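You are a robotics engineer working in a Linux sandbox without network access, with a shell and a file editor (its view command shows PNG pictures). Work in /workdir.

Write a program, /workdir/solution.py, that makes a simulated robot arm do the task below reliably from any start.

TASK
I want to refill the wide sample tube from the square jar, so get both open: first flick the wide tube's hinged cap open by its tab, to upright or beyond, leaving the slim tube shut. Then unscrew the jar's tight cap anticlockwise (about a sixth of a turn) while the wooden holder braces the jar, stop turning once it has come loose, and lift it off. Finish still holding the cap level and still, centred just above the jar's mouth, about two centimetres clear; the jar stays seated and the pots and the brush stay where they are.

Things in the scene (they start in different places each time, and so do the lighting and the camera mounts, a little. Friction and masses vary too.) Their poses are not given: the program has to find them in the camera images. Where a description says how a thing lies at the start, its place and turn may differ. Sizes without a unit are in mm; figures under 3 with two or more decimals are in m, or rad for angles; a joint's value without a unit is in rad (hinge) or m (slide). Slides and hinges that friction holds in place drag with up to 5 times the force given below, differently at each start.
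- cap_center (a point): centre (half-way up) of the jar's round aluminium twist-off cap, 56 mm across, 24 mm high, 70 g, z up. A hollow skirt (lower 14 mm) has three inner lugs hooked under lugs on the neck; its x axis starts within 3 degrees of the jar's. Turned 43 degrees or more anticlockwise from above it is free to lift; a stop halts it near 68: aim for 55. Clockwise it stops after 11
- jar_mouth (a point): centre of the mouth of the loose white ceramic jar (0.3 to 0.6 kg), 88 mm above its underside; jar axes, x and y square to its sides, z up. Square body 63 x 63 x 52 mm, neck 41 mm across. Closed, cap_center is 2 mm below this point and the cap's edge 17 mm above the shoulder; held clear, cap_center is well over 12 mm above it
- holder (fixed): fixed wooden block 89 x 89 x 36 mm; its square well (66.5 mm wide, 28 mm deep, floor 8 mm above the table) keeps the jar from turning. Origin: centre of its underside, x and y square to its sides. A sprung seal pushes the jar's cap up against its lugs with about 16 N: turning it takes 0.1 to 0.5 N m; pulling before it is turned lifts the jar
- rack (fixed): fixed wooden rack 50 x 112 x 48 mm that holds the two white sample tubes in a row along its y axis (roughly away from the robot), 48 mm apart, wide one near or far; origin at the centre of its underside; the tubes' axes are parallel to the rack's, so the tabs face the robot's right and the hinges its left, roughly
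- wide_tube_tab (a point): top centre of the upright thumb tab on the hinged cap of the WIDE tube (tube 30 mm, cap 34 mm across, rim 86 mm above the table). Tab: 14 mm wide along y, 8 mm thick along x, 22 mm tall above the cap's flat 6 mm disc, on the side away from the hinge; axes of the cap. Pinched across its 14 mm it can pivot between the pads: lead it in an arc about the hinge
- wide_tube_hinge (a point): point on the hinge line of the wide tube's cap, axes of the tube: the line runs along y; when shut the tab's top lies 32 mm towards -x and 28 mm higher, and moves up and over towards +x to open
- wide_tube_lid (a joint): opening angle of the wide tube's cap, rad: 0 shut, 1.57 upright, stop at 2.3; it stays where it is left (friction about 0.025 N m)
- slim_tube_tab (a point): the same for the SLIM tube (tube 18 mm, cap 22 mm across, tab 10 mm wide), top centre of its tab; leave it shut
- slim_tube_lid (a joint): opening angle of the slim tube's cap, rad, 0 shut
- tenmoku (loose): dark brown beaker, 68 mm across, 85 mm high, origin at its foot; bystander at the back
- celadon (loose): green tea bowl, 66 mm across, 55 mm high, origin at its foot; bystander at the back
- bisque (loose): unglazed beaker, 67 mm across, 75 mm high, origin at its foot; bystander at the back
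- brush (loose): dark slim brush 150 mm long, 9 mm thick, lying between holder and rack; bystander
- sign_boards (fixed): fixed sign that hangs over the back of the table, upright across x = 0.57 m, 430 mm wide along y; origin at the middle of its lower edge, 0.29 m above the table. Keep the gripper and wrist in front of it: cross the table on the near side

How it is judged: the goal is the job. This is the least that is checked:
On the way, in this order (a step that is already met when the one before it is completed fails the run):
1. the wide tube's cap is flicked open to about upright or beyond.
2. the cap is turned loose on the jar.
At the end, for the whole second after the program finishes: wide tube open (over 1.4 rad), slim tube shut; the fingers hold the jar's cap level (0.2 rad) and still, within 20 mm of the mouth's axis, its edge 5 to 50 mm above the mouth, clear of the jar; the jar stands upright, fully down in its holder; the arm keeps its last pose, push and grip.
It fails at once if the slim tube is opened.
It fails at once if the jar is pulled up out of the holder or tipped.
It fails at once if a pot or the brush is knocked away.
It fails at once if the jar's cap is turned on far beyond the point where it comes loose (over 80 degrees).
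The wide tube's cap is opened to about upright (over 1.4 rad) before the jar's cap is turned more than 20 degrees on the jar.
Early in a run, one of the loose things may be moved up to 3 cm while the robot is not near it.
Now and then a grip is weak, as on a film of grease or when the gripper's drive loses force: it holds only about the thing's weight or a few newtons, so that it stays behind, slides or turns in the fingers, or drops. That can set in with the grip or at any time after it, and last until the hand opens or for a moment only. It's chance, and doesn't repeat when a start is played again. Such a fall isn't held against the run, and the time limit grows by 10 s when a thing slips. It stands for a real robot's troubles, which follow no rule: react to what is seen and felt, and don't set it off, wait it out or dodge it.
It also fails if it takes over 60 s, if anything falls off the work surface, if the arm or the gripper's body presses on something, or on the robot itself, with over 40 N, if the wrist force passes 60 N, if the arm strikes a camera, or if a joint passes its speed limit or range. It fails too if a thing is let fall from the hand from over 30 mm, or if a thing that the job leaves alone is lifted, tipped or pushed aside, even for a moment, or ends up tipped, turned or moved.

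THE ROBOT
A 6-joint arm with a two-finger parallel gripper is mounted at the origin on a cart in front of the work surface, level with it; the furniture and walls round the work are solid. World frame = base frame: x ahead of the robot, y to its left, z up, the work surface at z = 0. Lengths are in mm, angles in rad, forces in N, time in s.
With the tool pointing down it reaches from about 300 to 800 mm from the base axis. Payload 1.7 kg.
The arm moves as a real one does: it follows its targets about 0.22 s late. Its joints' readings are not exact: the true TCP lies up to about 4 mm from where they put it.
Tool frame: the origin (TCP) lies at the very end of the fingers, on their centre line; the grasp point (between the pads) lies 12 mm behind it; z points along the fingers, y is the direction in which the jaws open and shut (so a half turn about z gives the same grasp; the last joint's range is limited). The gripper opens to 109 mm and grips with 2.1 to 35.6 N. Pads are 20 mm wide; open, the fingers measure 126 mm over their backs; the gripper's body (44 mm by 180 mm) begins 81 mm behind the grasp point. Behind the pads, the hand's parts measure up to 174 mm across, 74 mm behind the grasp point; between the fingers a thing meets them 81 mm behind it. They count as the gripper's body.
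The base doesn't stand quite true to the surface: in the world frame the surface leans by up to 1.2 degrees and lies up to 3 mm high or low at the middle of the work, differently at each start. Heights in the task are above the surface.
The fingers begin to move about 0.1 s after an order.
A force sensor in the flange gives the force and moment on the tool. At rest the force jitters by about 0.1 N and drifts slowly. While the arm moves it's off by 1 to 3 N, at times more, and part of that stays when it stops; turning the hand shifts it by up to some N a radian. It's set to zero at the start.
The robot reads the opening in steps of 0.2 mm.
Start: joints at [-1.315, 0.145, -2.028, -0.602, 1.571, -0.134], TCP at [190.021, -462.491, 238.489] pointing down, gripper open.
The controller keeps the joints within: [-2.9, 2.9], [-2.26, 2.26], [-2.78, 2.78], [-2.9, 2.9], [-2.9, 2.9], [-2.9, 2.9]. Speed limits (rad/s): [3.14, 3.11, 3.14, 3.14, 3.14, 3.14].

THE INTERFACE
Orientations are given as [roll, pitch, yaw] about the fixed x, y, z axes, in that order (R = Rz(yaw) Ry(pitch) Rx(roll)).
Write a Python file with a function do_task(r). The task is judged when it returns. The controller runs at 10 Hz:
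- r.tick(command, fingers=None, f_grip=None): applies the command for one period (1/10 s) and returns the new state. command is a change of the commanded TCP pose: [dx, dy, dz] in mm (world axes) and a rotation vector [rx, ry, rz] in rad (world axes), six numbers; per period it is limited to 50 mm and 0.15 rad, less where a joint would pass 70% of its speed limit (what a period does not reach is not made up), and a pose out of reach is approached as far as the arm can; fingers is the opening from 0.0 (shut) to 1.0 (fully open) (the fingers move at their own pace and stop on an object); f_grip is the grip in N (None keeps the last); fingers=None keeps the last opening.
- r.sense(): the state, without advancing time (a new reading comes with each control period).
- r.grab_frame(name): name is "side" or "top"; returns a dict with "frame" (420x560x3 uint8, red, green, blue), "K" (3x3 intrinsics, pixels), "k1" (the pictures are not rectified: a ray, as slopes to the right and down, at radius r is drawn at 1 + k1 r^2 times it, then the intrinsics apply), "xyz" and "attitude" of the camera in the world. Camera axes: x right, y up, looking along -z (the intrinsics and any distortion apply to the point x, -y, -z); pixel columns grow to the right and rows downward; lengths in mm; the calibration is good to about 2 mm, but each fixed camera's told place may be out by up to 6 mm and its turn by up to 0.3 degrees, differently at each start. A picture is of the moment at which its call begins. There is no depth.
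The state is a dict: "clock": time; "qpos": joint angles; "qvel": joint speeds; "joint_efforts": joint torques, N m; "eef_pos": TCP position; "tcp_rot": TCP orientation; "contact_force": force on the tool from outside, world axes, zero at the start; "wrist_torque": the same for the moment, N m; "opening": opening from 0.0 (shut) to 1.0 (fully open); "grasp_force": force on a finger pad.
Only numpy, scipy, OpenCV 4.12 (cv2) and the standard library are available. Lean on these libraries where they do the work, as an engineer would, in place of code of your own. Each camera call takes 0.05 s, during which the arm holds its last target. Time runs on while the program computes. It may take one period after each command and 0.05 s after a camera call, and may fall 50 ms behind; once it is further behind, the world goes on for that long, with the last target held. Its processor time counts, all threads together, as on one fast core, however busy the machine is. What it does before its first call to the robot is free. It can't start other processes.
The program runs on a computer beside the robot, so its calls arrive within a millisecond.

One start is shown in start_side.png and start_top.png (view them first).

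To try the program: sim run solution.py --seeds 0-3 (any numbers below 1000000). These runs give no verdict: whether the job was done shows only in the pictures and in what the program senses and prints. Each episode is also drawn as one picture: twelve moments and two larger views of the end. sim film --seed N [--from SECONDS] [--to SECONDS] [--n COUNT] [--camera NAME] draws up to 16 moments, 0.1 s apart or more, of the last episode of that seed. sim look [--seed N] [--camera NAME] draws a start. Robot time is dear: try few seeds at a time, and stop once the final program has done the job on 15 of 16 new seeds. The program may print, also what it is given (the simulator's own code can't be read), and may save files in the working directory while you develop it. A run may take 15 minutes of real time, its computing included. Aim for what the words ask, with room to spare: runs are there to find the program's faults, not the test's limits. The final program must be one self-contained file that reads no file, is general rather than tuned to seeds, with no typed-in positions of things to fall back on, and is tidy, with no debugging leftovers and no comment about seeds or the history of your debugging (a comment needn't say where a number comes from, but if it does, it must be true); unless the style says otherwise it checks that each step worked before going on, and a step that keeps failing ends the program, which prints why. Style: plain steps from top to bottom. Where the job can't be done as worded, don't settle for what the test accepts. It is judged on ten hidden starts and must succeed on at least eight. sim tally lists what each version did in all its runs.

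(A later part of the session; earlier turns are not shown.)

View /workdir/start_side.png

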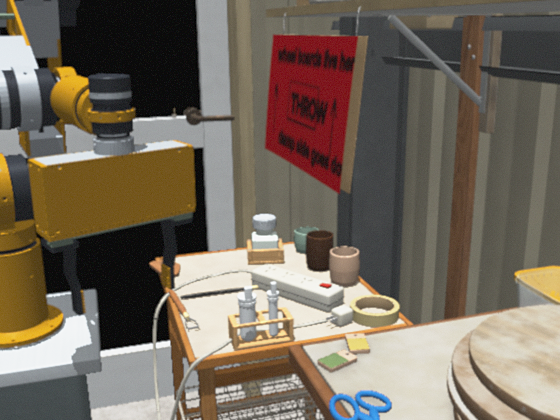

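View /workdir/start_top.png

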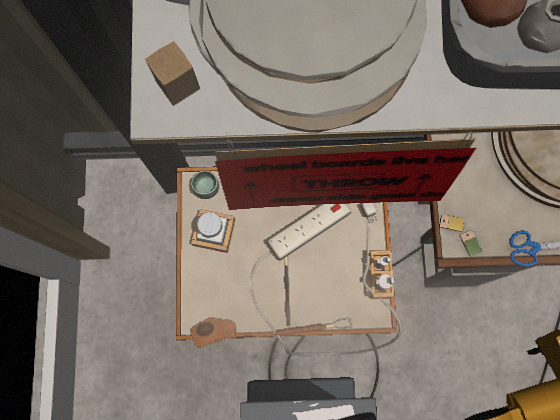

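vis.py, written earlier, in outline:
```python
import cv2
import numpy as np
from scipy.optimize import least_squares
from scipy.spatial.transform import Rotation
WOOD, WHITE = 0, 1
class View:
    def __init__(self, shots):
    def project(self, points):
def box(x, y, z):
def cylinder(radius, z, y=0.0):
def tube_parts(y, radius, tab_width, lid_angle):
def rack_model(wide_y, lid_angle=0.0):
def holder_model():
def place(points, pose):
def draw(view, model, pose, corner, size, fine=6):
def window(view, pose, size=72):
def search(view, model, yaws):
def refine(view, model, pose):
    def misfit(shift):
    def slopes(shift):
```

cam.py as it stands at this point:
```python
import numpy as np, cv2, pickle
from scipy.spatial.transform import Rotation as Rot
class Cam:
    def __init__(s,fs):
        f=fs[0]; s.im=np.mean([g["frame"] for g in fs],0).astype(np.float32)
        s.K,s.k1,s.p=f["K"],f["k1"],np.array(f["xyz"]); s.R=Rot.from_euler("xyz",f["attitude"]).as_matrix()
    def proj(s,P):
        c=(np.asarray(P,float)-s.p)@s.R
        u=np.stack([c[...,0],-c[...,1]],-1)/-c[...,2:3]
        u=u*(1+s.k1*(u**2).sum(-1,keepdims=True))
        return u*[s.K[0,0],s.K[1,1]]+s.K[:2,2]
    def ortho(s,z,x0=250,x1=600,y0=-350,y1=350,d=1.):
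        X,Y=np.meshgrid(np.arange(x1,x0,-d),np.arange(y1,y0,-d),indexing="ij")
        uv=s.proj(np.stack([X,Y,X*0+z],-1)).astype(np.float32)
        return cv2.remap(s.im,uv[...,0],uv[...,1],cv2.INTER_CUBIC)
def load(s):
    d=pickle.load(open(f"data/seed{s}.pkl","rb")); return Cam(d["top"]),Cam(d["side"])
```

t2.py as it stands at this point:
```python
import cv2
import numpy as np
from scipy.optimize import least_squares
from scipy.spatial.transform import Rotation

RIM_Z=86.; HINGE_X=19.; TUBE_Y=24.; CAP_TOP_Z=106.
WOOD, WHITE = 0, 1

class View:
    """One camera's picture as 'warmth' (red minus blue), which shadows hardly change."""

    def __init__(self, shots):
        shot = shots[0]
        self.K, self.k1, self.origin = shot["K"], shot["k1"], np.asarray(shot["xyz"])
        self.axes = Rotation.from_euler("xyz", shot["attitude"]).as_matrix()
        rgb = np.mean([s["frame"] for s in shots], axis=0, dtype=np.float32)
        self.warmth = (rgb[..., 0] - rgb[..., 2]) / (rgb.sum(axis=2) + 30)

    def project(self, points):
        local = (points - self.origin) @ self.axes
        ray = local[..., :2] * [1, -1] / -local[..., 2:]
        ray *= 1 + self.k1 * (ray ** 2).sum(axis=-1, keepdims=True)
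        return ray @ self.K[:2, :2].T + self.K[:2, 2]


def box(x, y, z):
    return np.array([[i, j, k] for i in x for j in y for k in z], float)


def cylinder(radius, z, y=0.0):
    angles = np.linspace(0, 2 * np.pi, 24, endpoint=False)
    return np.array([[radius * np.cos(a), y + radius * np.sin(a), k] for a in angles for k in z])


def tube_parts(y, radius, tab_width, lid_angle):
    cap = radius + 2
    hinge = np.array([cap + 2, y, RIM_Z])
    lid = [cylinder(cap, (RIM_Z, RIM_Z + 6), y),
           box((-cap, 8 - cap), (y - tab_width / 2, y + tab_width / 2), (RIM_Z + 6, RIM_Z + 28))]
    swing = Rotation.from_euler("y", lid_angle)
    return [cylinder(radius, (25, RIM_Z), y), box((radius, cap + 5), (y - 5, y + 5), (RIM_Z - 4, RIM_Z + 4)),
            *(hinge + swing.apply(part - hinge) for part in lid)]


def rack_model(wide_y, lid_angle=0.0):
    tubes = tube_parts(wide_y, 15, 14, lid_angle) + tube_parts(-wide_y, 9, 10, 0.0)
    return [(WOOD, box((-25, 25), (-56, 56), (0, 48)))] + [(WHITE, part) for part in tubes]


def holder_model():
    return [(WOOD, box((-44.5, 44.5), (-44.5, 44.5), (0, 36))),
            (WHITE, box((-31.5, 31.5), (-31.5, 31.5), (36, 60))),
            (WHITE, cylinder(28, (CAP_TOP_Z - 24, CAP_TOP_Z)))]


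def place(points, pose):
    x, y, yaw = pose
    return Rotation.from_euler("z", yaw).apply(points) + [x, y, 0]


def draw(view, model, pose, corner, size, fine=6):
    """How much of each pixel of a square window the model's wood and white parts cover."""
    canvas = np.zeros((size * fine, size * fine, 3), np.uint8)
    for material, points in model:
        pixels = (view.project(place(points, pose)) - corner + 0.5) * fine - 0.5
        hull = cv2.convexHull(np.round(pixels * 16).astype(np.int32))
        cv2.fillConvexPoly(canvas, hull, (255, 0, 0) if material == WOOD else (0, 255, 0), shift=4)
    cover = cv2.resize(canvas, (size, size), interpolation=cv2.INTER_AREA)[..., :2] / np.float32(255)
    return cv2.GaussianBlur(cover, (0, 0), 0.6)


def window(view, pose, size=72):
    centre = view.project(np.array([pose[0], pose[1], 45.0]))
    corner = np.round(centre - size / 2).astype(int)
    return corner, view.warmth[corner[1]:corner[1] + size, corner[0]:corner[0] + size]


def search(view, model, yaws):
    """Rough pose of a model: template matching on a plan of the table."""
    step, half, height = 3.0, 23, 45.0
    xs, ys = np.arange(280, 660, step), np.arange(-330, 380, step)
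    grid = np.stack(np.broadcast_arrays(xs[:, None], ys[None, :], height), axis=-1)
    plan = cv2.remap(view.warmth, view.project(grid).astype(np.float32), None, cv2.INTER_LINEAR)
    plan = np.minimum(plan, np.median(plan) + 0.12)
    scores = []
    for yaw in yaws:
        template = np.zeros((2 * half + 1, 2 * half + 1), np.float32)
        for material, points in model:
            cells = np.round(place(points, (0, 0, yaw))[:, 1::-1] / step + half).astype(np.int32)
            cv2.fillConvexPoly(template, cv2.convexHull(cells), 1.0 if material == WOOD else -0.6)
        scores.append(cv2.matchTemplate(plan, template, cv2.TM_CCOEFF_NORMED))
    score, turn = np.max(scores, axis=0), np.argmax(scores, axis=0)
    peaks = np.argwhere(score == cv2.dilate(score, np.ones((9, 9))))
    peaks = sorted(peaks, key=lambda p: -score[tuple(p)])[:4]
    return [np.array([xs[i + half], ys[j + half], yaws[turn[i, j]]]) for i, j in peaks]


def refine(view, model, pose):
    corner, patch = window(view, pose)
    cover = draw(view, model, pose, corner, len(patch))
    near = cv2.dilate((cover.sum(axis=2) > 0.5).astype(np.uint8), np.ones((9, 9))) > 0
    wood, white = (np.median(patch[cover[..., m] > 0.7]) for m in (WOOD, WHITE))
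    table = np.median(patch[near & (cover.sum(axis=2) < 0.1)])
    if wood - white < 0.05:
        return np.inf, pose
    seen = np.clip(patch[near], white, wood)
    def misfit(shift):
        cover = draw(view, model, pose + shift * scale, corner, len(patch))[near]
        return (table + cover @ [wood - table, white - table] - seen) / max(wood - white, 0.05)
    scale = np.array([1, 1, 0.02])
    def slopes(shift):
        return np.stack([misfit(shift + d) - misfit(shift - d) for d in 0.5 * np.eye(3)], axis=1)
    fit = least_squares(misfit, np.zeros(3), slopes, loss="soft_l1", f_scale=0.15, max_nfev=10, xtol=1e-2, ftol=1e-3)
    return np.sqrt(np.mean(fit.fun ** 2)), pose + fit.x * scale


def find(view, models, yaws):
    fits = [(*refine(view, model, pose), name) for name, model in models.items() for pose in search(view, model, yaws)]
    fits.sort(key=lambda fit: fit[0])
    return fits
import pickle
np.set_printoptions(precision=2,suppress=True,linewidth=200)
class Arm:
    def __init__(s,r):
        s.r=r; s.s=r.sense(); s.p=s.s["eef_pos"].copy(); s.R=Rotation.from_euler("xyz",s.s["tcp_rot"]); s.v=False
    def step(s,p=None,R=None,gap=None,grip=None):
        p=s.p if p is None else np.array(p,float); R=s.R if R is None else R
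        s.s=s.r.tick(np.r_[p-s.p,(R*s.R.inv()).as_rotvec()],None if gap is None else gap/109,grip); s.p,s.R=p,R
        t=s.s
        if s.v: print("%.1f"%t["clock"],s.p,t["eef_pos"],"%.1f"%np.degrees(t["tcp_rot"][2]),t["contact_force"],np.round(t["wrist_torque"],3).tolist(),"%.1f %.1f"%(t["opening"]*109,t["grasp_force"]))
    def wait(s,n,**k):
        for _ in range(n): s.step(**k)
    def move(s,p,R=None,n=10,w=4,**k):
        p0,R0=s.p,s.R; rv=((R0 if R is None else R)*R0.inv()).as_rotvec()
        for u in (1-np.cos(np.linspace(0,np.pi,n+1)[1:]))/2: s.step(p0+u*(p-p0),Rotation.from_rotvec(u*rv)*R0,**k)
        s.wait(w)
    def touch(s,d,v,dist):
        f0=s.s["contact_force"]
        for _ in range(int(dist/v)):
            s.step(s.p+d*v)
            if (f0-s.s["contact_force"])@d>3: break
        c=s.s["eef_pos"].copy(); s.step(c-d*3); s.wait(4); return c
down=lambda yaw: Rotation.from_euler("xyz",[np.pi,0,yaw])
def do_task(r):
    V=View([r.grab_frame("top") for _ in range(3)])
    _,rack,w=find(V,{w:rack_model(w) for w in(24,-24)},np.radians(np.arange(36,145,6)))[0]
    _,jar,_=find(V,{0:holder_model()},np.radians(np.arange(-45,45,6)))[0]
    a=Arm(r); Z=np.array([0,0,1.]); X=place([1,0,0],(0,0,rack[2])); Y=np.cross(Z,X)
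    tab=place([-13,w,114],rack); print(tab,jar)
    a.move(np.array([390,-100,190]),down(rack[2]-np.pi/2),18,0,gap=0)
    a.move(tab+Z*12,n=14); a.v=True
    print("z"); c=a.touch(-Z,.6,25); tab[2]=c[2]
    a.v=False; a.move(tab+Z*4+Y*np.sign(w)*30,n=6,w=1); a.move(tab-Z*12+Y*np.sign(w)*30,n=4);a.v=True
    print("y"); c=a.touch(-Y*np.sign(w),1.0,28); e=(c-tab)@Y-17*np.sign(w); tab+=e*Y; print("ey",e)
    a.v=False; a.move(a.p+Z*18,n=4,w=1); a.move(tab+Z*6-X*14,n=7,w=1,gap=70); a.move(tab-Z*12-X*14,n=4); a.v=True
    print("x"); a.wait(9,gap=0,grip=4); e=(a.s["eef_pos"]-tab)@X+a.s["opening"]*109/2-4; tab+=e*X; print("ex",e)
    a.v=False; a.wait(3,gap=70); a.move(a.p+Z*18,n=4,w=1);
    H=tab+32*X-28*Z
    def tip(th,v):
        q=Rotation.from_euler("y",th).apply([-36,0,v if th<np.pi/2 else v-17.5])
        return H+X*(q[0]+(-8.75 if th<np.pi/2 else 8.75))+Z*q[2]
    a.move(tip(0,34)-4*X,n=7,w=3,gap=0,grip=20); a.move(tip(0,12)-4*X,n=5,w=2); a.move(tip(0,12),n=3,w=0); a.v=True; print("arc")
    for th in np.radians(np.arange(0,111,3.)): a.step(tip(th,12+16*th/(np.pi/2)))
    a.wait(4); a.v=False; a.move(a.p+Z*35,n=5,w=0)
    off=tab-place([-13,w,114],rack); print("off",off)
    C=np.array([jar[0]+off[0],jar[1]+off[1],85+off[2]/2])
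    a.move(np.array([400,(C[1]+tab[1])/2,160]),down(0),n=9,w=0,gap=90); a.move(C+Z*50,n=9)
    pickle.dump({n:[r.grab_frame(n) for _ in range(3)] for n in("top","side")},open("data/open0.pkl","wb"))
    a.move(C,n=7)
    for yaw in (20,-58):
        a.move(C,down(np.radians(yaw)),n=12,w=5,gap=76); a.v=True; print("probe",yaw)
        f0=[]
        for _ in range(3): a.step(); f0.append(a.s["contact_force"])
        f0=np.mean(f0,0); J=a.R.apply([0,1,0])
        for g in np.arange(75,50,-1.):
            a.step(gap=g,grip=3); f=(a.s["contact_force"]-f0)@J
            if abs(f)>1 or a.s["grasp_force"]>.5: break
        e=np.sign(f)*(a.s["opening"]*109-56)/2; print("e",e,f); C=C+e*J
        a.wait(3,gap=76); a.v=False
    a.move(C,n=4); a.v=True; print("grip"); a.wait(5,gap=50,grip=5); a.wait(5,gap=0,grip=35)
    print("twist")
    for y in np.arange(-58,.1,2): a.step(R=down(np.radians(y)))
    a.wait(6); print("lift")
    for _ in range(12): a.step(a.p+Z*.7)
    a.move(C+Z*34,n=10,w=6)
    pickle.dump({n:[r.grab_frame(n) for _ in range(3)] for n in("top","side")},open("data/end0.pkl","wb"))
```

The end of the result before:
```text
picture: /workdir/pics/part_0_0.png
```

```bash
cd /workdir; python3 - <<'E'
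s=open("t2.py").read()
s=s[:s.index("    a=Arm(r)")]+'''    a=Arm(r); Z=np.array([0,0,1.])
    C=np.array([jar[0],jar[1],85.])
    a.move(np.array([390,-100,190]),down(0),16,0,gap=96)
    a.move(C+Z*50,n=14); a.move(C,n=7)
    pickle.dump({n:[r.grab_frame(n) for _ in range(3)] for n in("top","side")},open("data/j0.pkl","wb"))
    for yaw in (20,-58):
        a.move(C,down(np.radians(yaw)),n=15,w=4,gap=86); print("probe",yaw)
        f0=[]
        for _ in range(3): a.step(); f0.append(a.s["wrist_torque"])
        f0=np.mean(f0,0); J=a.R.apply([0,1,0]); A=np.cross(-Z,J)
        for g in np.arange(84,50,-2.):
            a.step(gap=g,grip=3); f=(a.s["wrist_torque"]-f0)@A/.19
            print("   %.1f %.2f %.2f"%(a.s["opening"]*109,f,a.s["grasp_force"]))
            if abs(f)>.5 or a.s["grasp_force"]>.5: break
        e=np.sign(f)*(a.s["opening"]*109-56.5)/2; print("e",e,f); C=C+e*J
        a.v=True; a.wait(3,gap=86); a.v=False
    a.move(C,n=4,gap=66); a.v=True; print("grip"); a.wait(6,gap=0,grip=35)
    print("twist")
    for y in np.arange(-58,.1,2): a.step(R=down(np.radians(y)))
    a.wait(6); print("lift")
    for _ in range(10): a.step(a.p+Z*1)
    a.move(C+Z*34,n=10,w=6)
    a.wait(4,grip=20); a.wait(4,grip=35)
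    pickle.dump({n:[r.grab_frame(n) for _ in range(3)] for n in("top","side")},open("data/j1.pkl","wb"))
'''
open("t3.py","w").write(s)
E
sim run t3.py --seeds 1
cat > tl.py <<'E'
from vis import *
import pickle
np.set_printoptions(precision=3,suppress=True,linewidth=200)
V=View(pickle.load(open("data/seed0.pkl","rb"))["top"]); _,p,w=find(V,{w:rack_model(w) for w in(24,-24)},np.radians(np.arange(36,145,6)))[0]
for f in("seed0","open0"):
    V=View(pickle.load(open(f"data/{f}.pkl","rb"))["top"])
    print(np.array([refine(V,rack_model(w,np.radians(a)),p)[0] for a in range(0,131,10)]))
E
python3 tl.py
```

```text
seed 1: ran (21.9 s, 0.15 s of it while the program computed)
  peaks (forces smoothed over 0.04 s; joint_speed as a share of its limit): {'wrist_N': 10.76, 'joint_speed': 0.43}
  printed:
    probe 20
       86.0 -0.02 0.00
       84.2 -0.06 0.00
       82.3 -0.02 0.00
       80.3 0.94 0.48
    e 11.880497334068764 0.9429466157587174
    7.8 [ 437.05 -139.17   85.  ] [ 437.17 -139.79   85.84] 20.0 [1.76 4.95 1.11] [-0.162, -0.085, 0.092] 78.4 0.6
    7.9 [ 437.05 -139.17   85.  ] [ 437.19 -139.74   85.84] 20.0 [1.54 5.85 0.79] [0.029, -0.024, 0.097] 84.4 0.0
    8.0 [ 437.05 -139.17   85.  ] [ 437.18 -139.74   85.83] 20.0 [1.62 5.92 1.1 ] [0.032, -0.017, 0.099] 85.8 0.0
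    probe -58
       86.0 -0.04 0.00
       84.2 0.03 0.00
       82.3 0.03 0.00
       80.3 0.02 0.00
       78.4 -0.01 0.00
       76.3 0.01 0.00
       74.4 0.00 0.00
       72.3 0.02 0.00
       70.4 0.03 0.00
       68.3 0.00 0.00
       66.2 -0.01 0.00
       64.3 -0.00 0.00
       62.2 -0.01 0.00
       60.3 -0.98 0.56
    e -1.912879205736349 -0.9802516209431027
    11.7 [ 441.12 -150.33   85.  ] [ 441.34 -150.77   85.85] -58.0 [ 1.26  0.9  -0.81] [0.09, -0.145, 0.01] 58.2 0.5
    11.8 [ 441.12 -150.33   85.  ] [ 441.34 -150.8    85.86] -58.0 [ 0.49  0.46 -0.51] [0.013, 0.004, 0.008] 68.0 0.0
    11.9 [ 441.12 -150.33   85.  ] [ 441.33 -150.81   85.87] -58.0 [ 0.51  0.77 -0.43] [0.01, -0.001, 0.015] 82.0 0.0
    grip
    12.8 [ 442.74 -149.32   85.  ] [ 442.74 -150.     85.75] -58.0 [0.04 1.28 0.63] [0.004, 0.01, 0.003] 66.0 0.0
    12.9 [ 442.74 -149.32   85.  ] [ 442.61 -150.1    85.72] -58.0 [-3.23 -1.59  1.89] [-0.578, 0.868, 0.023] 56.3 2.2
    13.0 [ 442.74 -149.32   85.  ] [ 442.71 -149.99   85.74] -58.0 [ 1.35  0.36 -1.09] [-0.119, -0.09, 0.015] 55.8 35.0
    13.1 [ 442.74 -149.32   85.  ] [ 442.7  -149.96   85.72] -58.0 [ 1.4   0.3  -1.04] [-0.111, -0.09, 0.012] 55.8 35.0
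    13.2 [ 442.74 -149.32   85.  ] [ 442.73 -149.98   85.76] -58.0 [ 1.14  0.24 -0.97] [-0.116, -0.096, 0.012] 55.8 35.0
    13.3 [ 442.74 -149.32   85.  ] [ 442.72 -149.99   85.73] -58.0 [ 1.04  0.69 -0.82] [-0.117, -0.083, -0.004] 55.8 35.0
    twist
    13.4 [ 442.74 -149.32   85.  ] [ 442.71 -149.99   85.73] -58.0 [ 1.23  0.48 -0.88] [-0.121, -0.087, 0.007] 55.8 35.0
    13.5 [ 442.74 -149.32   85.  ] [ 442.71 -149.98   85.73] -58.0 [ 1.15  0.42 -0.98] [-0.108, -0.088, 0.009] 55.8 35.0
    13.6 [ 442.74 -149.32   85.  ] [ 442.71 -149.99   85.74] -57.3 [ 0.61  0.73 -0.65] [-0.001, 0.068, -0.016] 55.8 35.0
    13.7 [ 442.74 -149.32   85.  ] [ 442.77 -149.93   85.75] -55.9 [ 2.75  1.72 -2.11] [0.122, -0.401, -0.123] 55.8 35.0
    13.8 [ 442.74 -149.32   85.  ] [ 442.99 -150.01   85.88] -54.1 [ 4.09 -1.27 -3.25] [-0.362, -0.535, -0.191] 55.8 35.0
    13.9 [ 442.74 -149.32   85.  ] [ 443.04 -150.06   85.94] -52.2 [ 2.72 -0.51 -2.87] [-0.418, -0.483, -0.199] 55.8 35.0
    14.0 [ 442.74 -149.32   85.  ] [ 442.99 -150.01   85.89] -50.3 [ 2.58 -0.5  -2.03] [-0.311, -0.304, -0.204] 55.8 35.0
    14.1 [ 442.74 -149.32   85.  ] [ 442.99 -150.     85.88] -48.3 [ 1.59  0.61 -2.63] [-0.189, -0.22, -0.191] 55.8 35.0
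    14.2 [ 442.74 -149.32   85.  ] [ 442.98 -149.98   85.85] -46.3 [ 2.56  1.28 -2.61] [-0.092, -0.174, -0.185] 55.8 35.0
    14.3 [ 442.74 -149.32   85.  ] [ 442.97 -149.96   85.85] -44.3 [ 1.33  0.92 -3.59] [-0.021, -0.127, -0.218] 55.8 35.0
    14.4 [ 442.74 -149.32   85.  ] [ 442.95 -149.95   85.83] -42.3 [ 1.12  1.63 -3.1 ] [0.016, -0.095, -0.213] 55.8 35.0
    14.5 [ 442.74 -149.32   85.  ] [ 442.96 -149.95   85.84] -40.3 [ 1.12  2.48 -4.12] [0.045, -0.089, -0.193] 55.8 35.0
    14.6 [ 442.74 -149.32   85.  ] [ 442.96 -149.95   85.84] -38.3 [ 2.27  2.51 -3.59] [0.078, -0.074, -0.185] 55.8 35.0
    14.7 [ 442.74 -149.32   85.  ] [ 442.97 -149.94   85.85] -36.3 [ 2.33  2.03 -2.88] [0.089, -0.096, -0.183] 55.8 35.0
    14.8 [ 442.74 -149.32   85.  ] [ 442.99 -149.94   85.85] -34.3 [ 2.01  2.2  -2.76] [0.104, -0.107, -0.174] 55.8 35.0
    14.9 [ 442.74 -149.32   85.  ] [ 443.01 -149.95   85.86] -32.3 [ 1.69  2.74 -2.52] [0.106, -0.125, -0.172] 55.8 35.0
    15.0 [ 442.74 -149.32   85.  ] [ 443.01 -149.92   85.87] -30.3 [ 2.55  1.   -1.87] [0.051, -0.114, -0.176] 55.8 35.0
    15.1 [ 442.74 -149.32   85.  ] [ 443.01 -149.92   85.88] -28.3 [ 1.45  0.86 -0.59] [0.094, -0.094, -0.176] 55.8 35.0
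    15.2 [ 442.74 -149.32   85.  ] [ 443.02 -149.92   85.88] -26.3 [ 2.09  2.44 -1.69] [0.152, -0.048, -0.149] 55.8 35.0
    15.3 [ 442.74 -149.32   85.  ] [ 443.04 -149.91   85.89] -24.3 [ 0.88  3.02 -0.61] [0.151, 0.019, -0.142] 55.8 35.0
    15.4 [ 442.74 -149.32   85.  ] [ 443.06 -149.92   85.9 ] -22.3 [1.73 3.2  0.67] [0.188, 0.03, -0.126] 55.8 35.0
    15.5 [ 442.74 -149.32   85.  ] [ 443.1  -149.9    85.94] -20.3 [1.91 2.45 1.17] [0.171, 0.06, -0.112] 55.8 35.0
    15.6 [ 442.74 -149.32   85.  ] [ 443.12 -149.9    85.96] -18.3 [1.01 2.58 2.33] [0.21, 0.025, -0.107] 55.8 35.0
    15.7 [ 442.74 -149.32   85.  ] [ 443.14 -149.88   85.96] -16.3 [0.87 2.46 3.81] [0.163, 0.03, -0.096] 55.8 35.0
    15.8 [ 442.74 -149.32   85.  ] [ 443.2  -149.88   86.03] -14.3 [1.62 3.09 5.45] [0.155, 0.006, -0.059] 55.8 35.0
    15.9 [ 442.74 -149.32   85.  ] [ 443.35 -149.94   86.14] -12.2 [0.05 4.59 7.9 ] [0.353, 0.259, -0.017] 55.8 35.0
    16.0 [ 442.74 -149.32   85.  ] [ 443.72 -150.02   86.37] -10.2 [ 0.7   3.98 11.18] [0.367, 0.176, -0.008] 55.8 35.0
    16.1 [ 442.74 -149.32   85.  ] [ 443.92 -150.04   86.47] -8.2 [ 1.82  4.11 10.62] [0.32, -0.016, -0.017] 55.8 35.0
    16.2 [ 442.74 -149.32   85.  ] [ 444.04 -150.07   86.54] -6.2 [ 1.47  5.   10.37] [0.321, -0.097, 0.003] 55.8 35.0
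    16.3 [ 442.74 -149.32   85.  ] [ 444.1  -150.06   86.58] -4.2 [2.48 5.75 9.86] [0.308, -0.145, 0.012] 55.8 35.0
    16.4 [ 442.74 -149.32   85.  ] [ 444.16 -150.05   86.61] -2.3 [2.42 4.75 9.89] [0.331, -0.163, -0.0] 55.8 35.0
    16.5 [ 442.74 -149.32   85.  ] [ 444.17 -150.04   86.62] -1.1 [2.51 5.34 9.71] [0.318, -0.175, -0.0] 55.8 35.0
    16.6 [ 442.74 -149.32   85.  ] [ 444.19 -150.04   86.63] -0.5 [ 2.48  5.7  10.08] [0.314, -0.175, 0.009] 55.8 35.0
    16.7 [ 442.74 -149.32   85.  ] [ 444.17 -150.04   86.61] -0.2 [ 1.88  5.58 10.38] [0.331, -0.194, -0.003] 55.8 35.0
    16.8 [ 442.74 -149.32   85.  ] [ 444.17 -150.04   86.61] -0.1 [ 2.17  5.38 10.24] [0.332, -0.191, -0.008] 55.8 35.0
    16.9 [ 442.74 -149.32   85.  ] [ 444.18 -150.04   86.61] -0.0 [ 2.36  5.58 10.24] [0.327, -0.162, 0.008] 55.8 35.0
    lift
    17.0 [ 442.74 -149.32   86.  ] [ 444.19 -150.03   86.62] -0.0 [ 2.15  5.65 10.5 ] [0.346, -0.18, 0.011] 55.8 35.0
    17.1 [ 442.74 -149.32   87.  ] [ 444.18 -150.03   86.62] -0.0 [ 2.13  5.69 10.35] [0.333, -0.182, -0.007] 55.8 35.0
    17.2 [ 442.74 -149.32   88.  ] [ 444.21 -150.03   86.65] -0.0 [0.89 6.31 9.79] [0.468, 0.076, 0.018] 55.8 35.0
    17.3 [ 442.74 -149.32   89.  ] [ 444.03 -150.     86.98] -0.0 [3.79 4.14 4.03] [0.013, -0.504, 0.025] 55.8 35.0
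    17.4 [ 442.74 -149.32   90.  ] [ 443.15 -149.6    87.01] 0.0 [2.47 3.73 0.52] [-0.041, -0.134, 0.076] 55.8 35.0
    17.5 [ 442.74 -149.32   91.  ] [ 442.73 -149.38   87.95] 0.0 [ 3.04  4.1  -1.51] [-0.037, -0.188, 0.084] 55.8 35.0
    17.6 [ 442.74 -149.32   92.  ] [ 442.76 -149.39   89.63] 0.0 [ 2.63  4.68 -0.7 ] [-0.006, -0.122, 0.088] 55.8 35.0
    17.7 [ 442.74 -149.32   93.  ] [ 442.75 -149.38   91.12] 0.0 [ 2.52  5.1  -1.94] [-0.001, -0.148, 0.094] 55.8 35.0
    17.8 [ 442.74 -149.32   94.  ] [ 442.64 -149.33   92.31] 0.0 [ 2.72  4.97 -0.83] [-0.062, -0.3, 0.095] 55.8 35.0
    17.9 [ 442.74 -149.32   95.  ] [ 442.42 -149.18   93.27] 0.0 [ 2.22  4.62 -0.57] [-0.06, -0.067, 0.088] 55.8 35.0
    18.0 [ 442.74 -149.32   95.59] [ 442.3  -149.12   94.2 ] 0.0 [ 1.51  3.97 -0.94] [-0.13, -0.014, 0.073] 55.8 35.0
    18.1 [ 442.74 -149.32   97.29] [ 442.55 -149.22   95.25] 0.0 [ 2.13  4.54 -1.09] [0.018, -0.007, 0.075] 55.8 35.0
    18.2 [ 442.74 -149.32   99.95] [ 442.65 -149.18   96.35] 0.0 [ 2.16  3.91 -0.64] [0.011, -0.01, 0.073] 55.8 35.0
    18.3 [ 442.74 -149.32  103.29] [ 442.7  -149.2    98.12] 0.0 [ 2.23  4.41 -1.2 ] [0.021, 0.005, 0.077] 55.8 35.0
    18.4 [ 442.74 -149.32  107.  ] [ 442.8  -149.26  100.77] 0.0 [ 2.07  4.46 -1.24] [0.027, 0.008, 0.085] 55.8 35.0
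    18.5 [ 442.74 -149.32  110.71] [ 442.95 -149.34  104.11] 0.0 [ 1.13  4.81 -0.8 ] [0.027, 0.002, 0.082] 55.8 35.0
    18.6 [ 442.74 -149.32  114.05] [ 443.03 -149.38  107.73] 0.0 [ 1.55  4.66 -1.24] [0.021, 0.003, 0.089] 55.8 35.0
    18.7 [ 442.74 -149.32  116.71] [ 443.1  -149.41  111.32] 0.0 [ 2.    4.82 -0.91] [0.018, 0.001, 0.083] 55.8 35.0
    18.8 [ 442.74 -149.32  118.41] [ 443.12 -149.45  114.51] 0.0 [ 2.37  4.58 -1.43] [0.023, 0.013, 0.094] 55.8 35.0
    18.9 [ 442.74 -149.32  119.  ] [ 443.06 -149.69  117.03] 0.0 [ 1.8   3.84 -0.51] [0.021, 0.005, 0.069] 55.8 35.0
    19.0 [ 442.74 -149.32  119.  ] [ 442.99 -149.79  118.63] -0.0 [ 1.94  4.14 -1.04] [0.024, -0.015, 0.078] 55.8 35.0
    19.1 [ 442.74 -149.32  119.  ] [ 442.91 -149.79  119.33] -0.0 [ 1.89  4.29 -1.31] [0.023, -0.002, 0.074] 55.8 35.0
    19.2 [ 442.74 -149.32  119.  ] [ 442.81 -149.73  119.46] -0.0 [ 1.67  3.99 -0.9 ] [0.025, 0.008, 0.072] 55.8 35.0
    19.3 [ 442.74 -149.32  119.  ] [ 442.79 -149.7   119.51] 0.0 [ 1.88  3.93 -1.26] [0.007, 0.009, 0.067] 55.8 35.0
    19.4 [ 442.74 -149.32  119.  ] [ 442.79 -149.72  119.58] 0.0 [ 2.42  3.91 -1.34] [0.024, 0.003, 0.074] 55.8 35.0
    19.5 [ 442.74 -149.32  119.  ] [ 442.82 -149.74  119.68] 0.0 [ 1.87  3.91 -0.96] [0.023, -0.012, 0.075] 55.8 35.0
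    19.6 [ 442.74 -149.32  119.  ] [ 442.85 -149.74  119.74] 0.0 [ 2.1   3.81 -1.07] [0.024, -0.002, 0.074] 56.0 20.0
    19.7 [ 442.74 -149.32  119.  ] [ 442.86 -149.75  119.76] 0.0 [ 1.97  3.63 -1.11] [0.029, 0.015, 0.07] 56.0 20.0
    19.8 [ 442.74 -149.32  119.  ] [ 442.85 -149.75  119.78] 0.0 [ 1.95  3.58 -1.11] [0.024, 0.004, 0.068] 56.0 20.0
    19.9 [ 442.74 -149.32  119.  ] [ 442.86 -149.76  119.79] 0.0 [ 1.74  3.78 -1.61] [0.019, -0.005, 0.071] 56.0 20.0
    20.0 [ 442.74 -149.32  119.  ] [ 442.85 -149.76  119.78] 0.0 [ 1.86  3.99 -1.38] [0.021, 0.012, 0.07] 55.8 35.0
    20.1 [ 442.74 -149.32  119.  ] [ 442.86 -149.78  119.81] 0.0 [ 1.85  3.67 -1.62] [0.025, 0.003, 0.064] 55.8 35.0
    20.2 [ 442.74 -149.32  119.  ] [ 442.86 -149.77  119.81] 0.0 [ 1.79  3.79 -1.01] [0.019, 0.002, 0.06] 55.8 35.0
    20.3 [ 442.74 -149.32  119.  ] [ 442.88 -149.75  119.81] 0.0 [ 1.67  3.75 -1.61] [0.023, 0.014, 0.073] 55.8 35.0
seed 1 drawn, picture: /workdir/pics/film_41_1.png
1 run
[0.087 0.098 0.115 0.133 0.145 0.154 0.181 0.205 0.209 0.206 0.214 0.222 0.218 0.214]
[0.205 0.2   0.203 0.211 0.216 0.218 0.197 0.179 0.174 0.159 0.132 0.119 0.124 0.132]
```

```bash
cd /workdir; python3 - <<'E'
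from cam import *
o=[]
for f,P in(("j0",[442,-149,100]),("j1",[442,-149,100]),("open0",[424,158,100]),("end0",[424,158,100])):
    C=Cam(pickle.load(open(f"data/{f}.pkl","rb"))["side"]); u,v=C.proj(P).astype(int)
    o.append(cv2.resize(C.im[v-45:v+45,u-35:u+35,::-1],None,fx=7,fy=7,interpolation=cv2.INTER_CUBIC))
cv2.imwrite("a.png",np.hstack(o).clip(0,255).astype(np.uint8))
E
```

View /workdir/a.png

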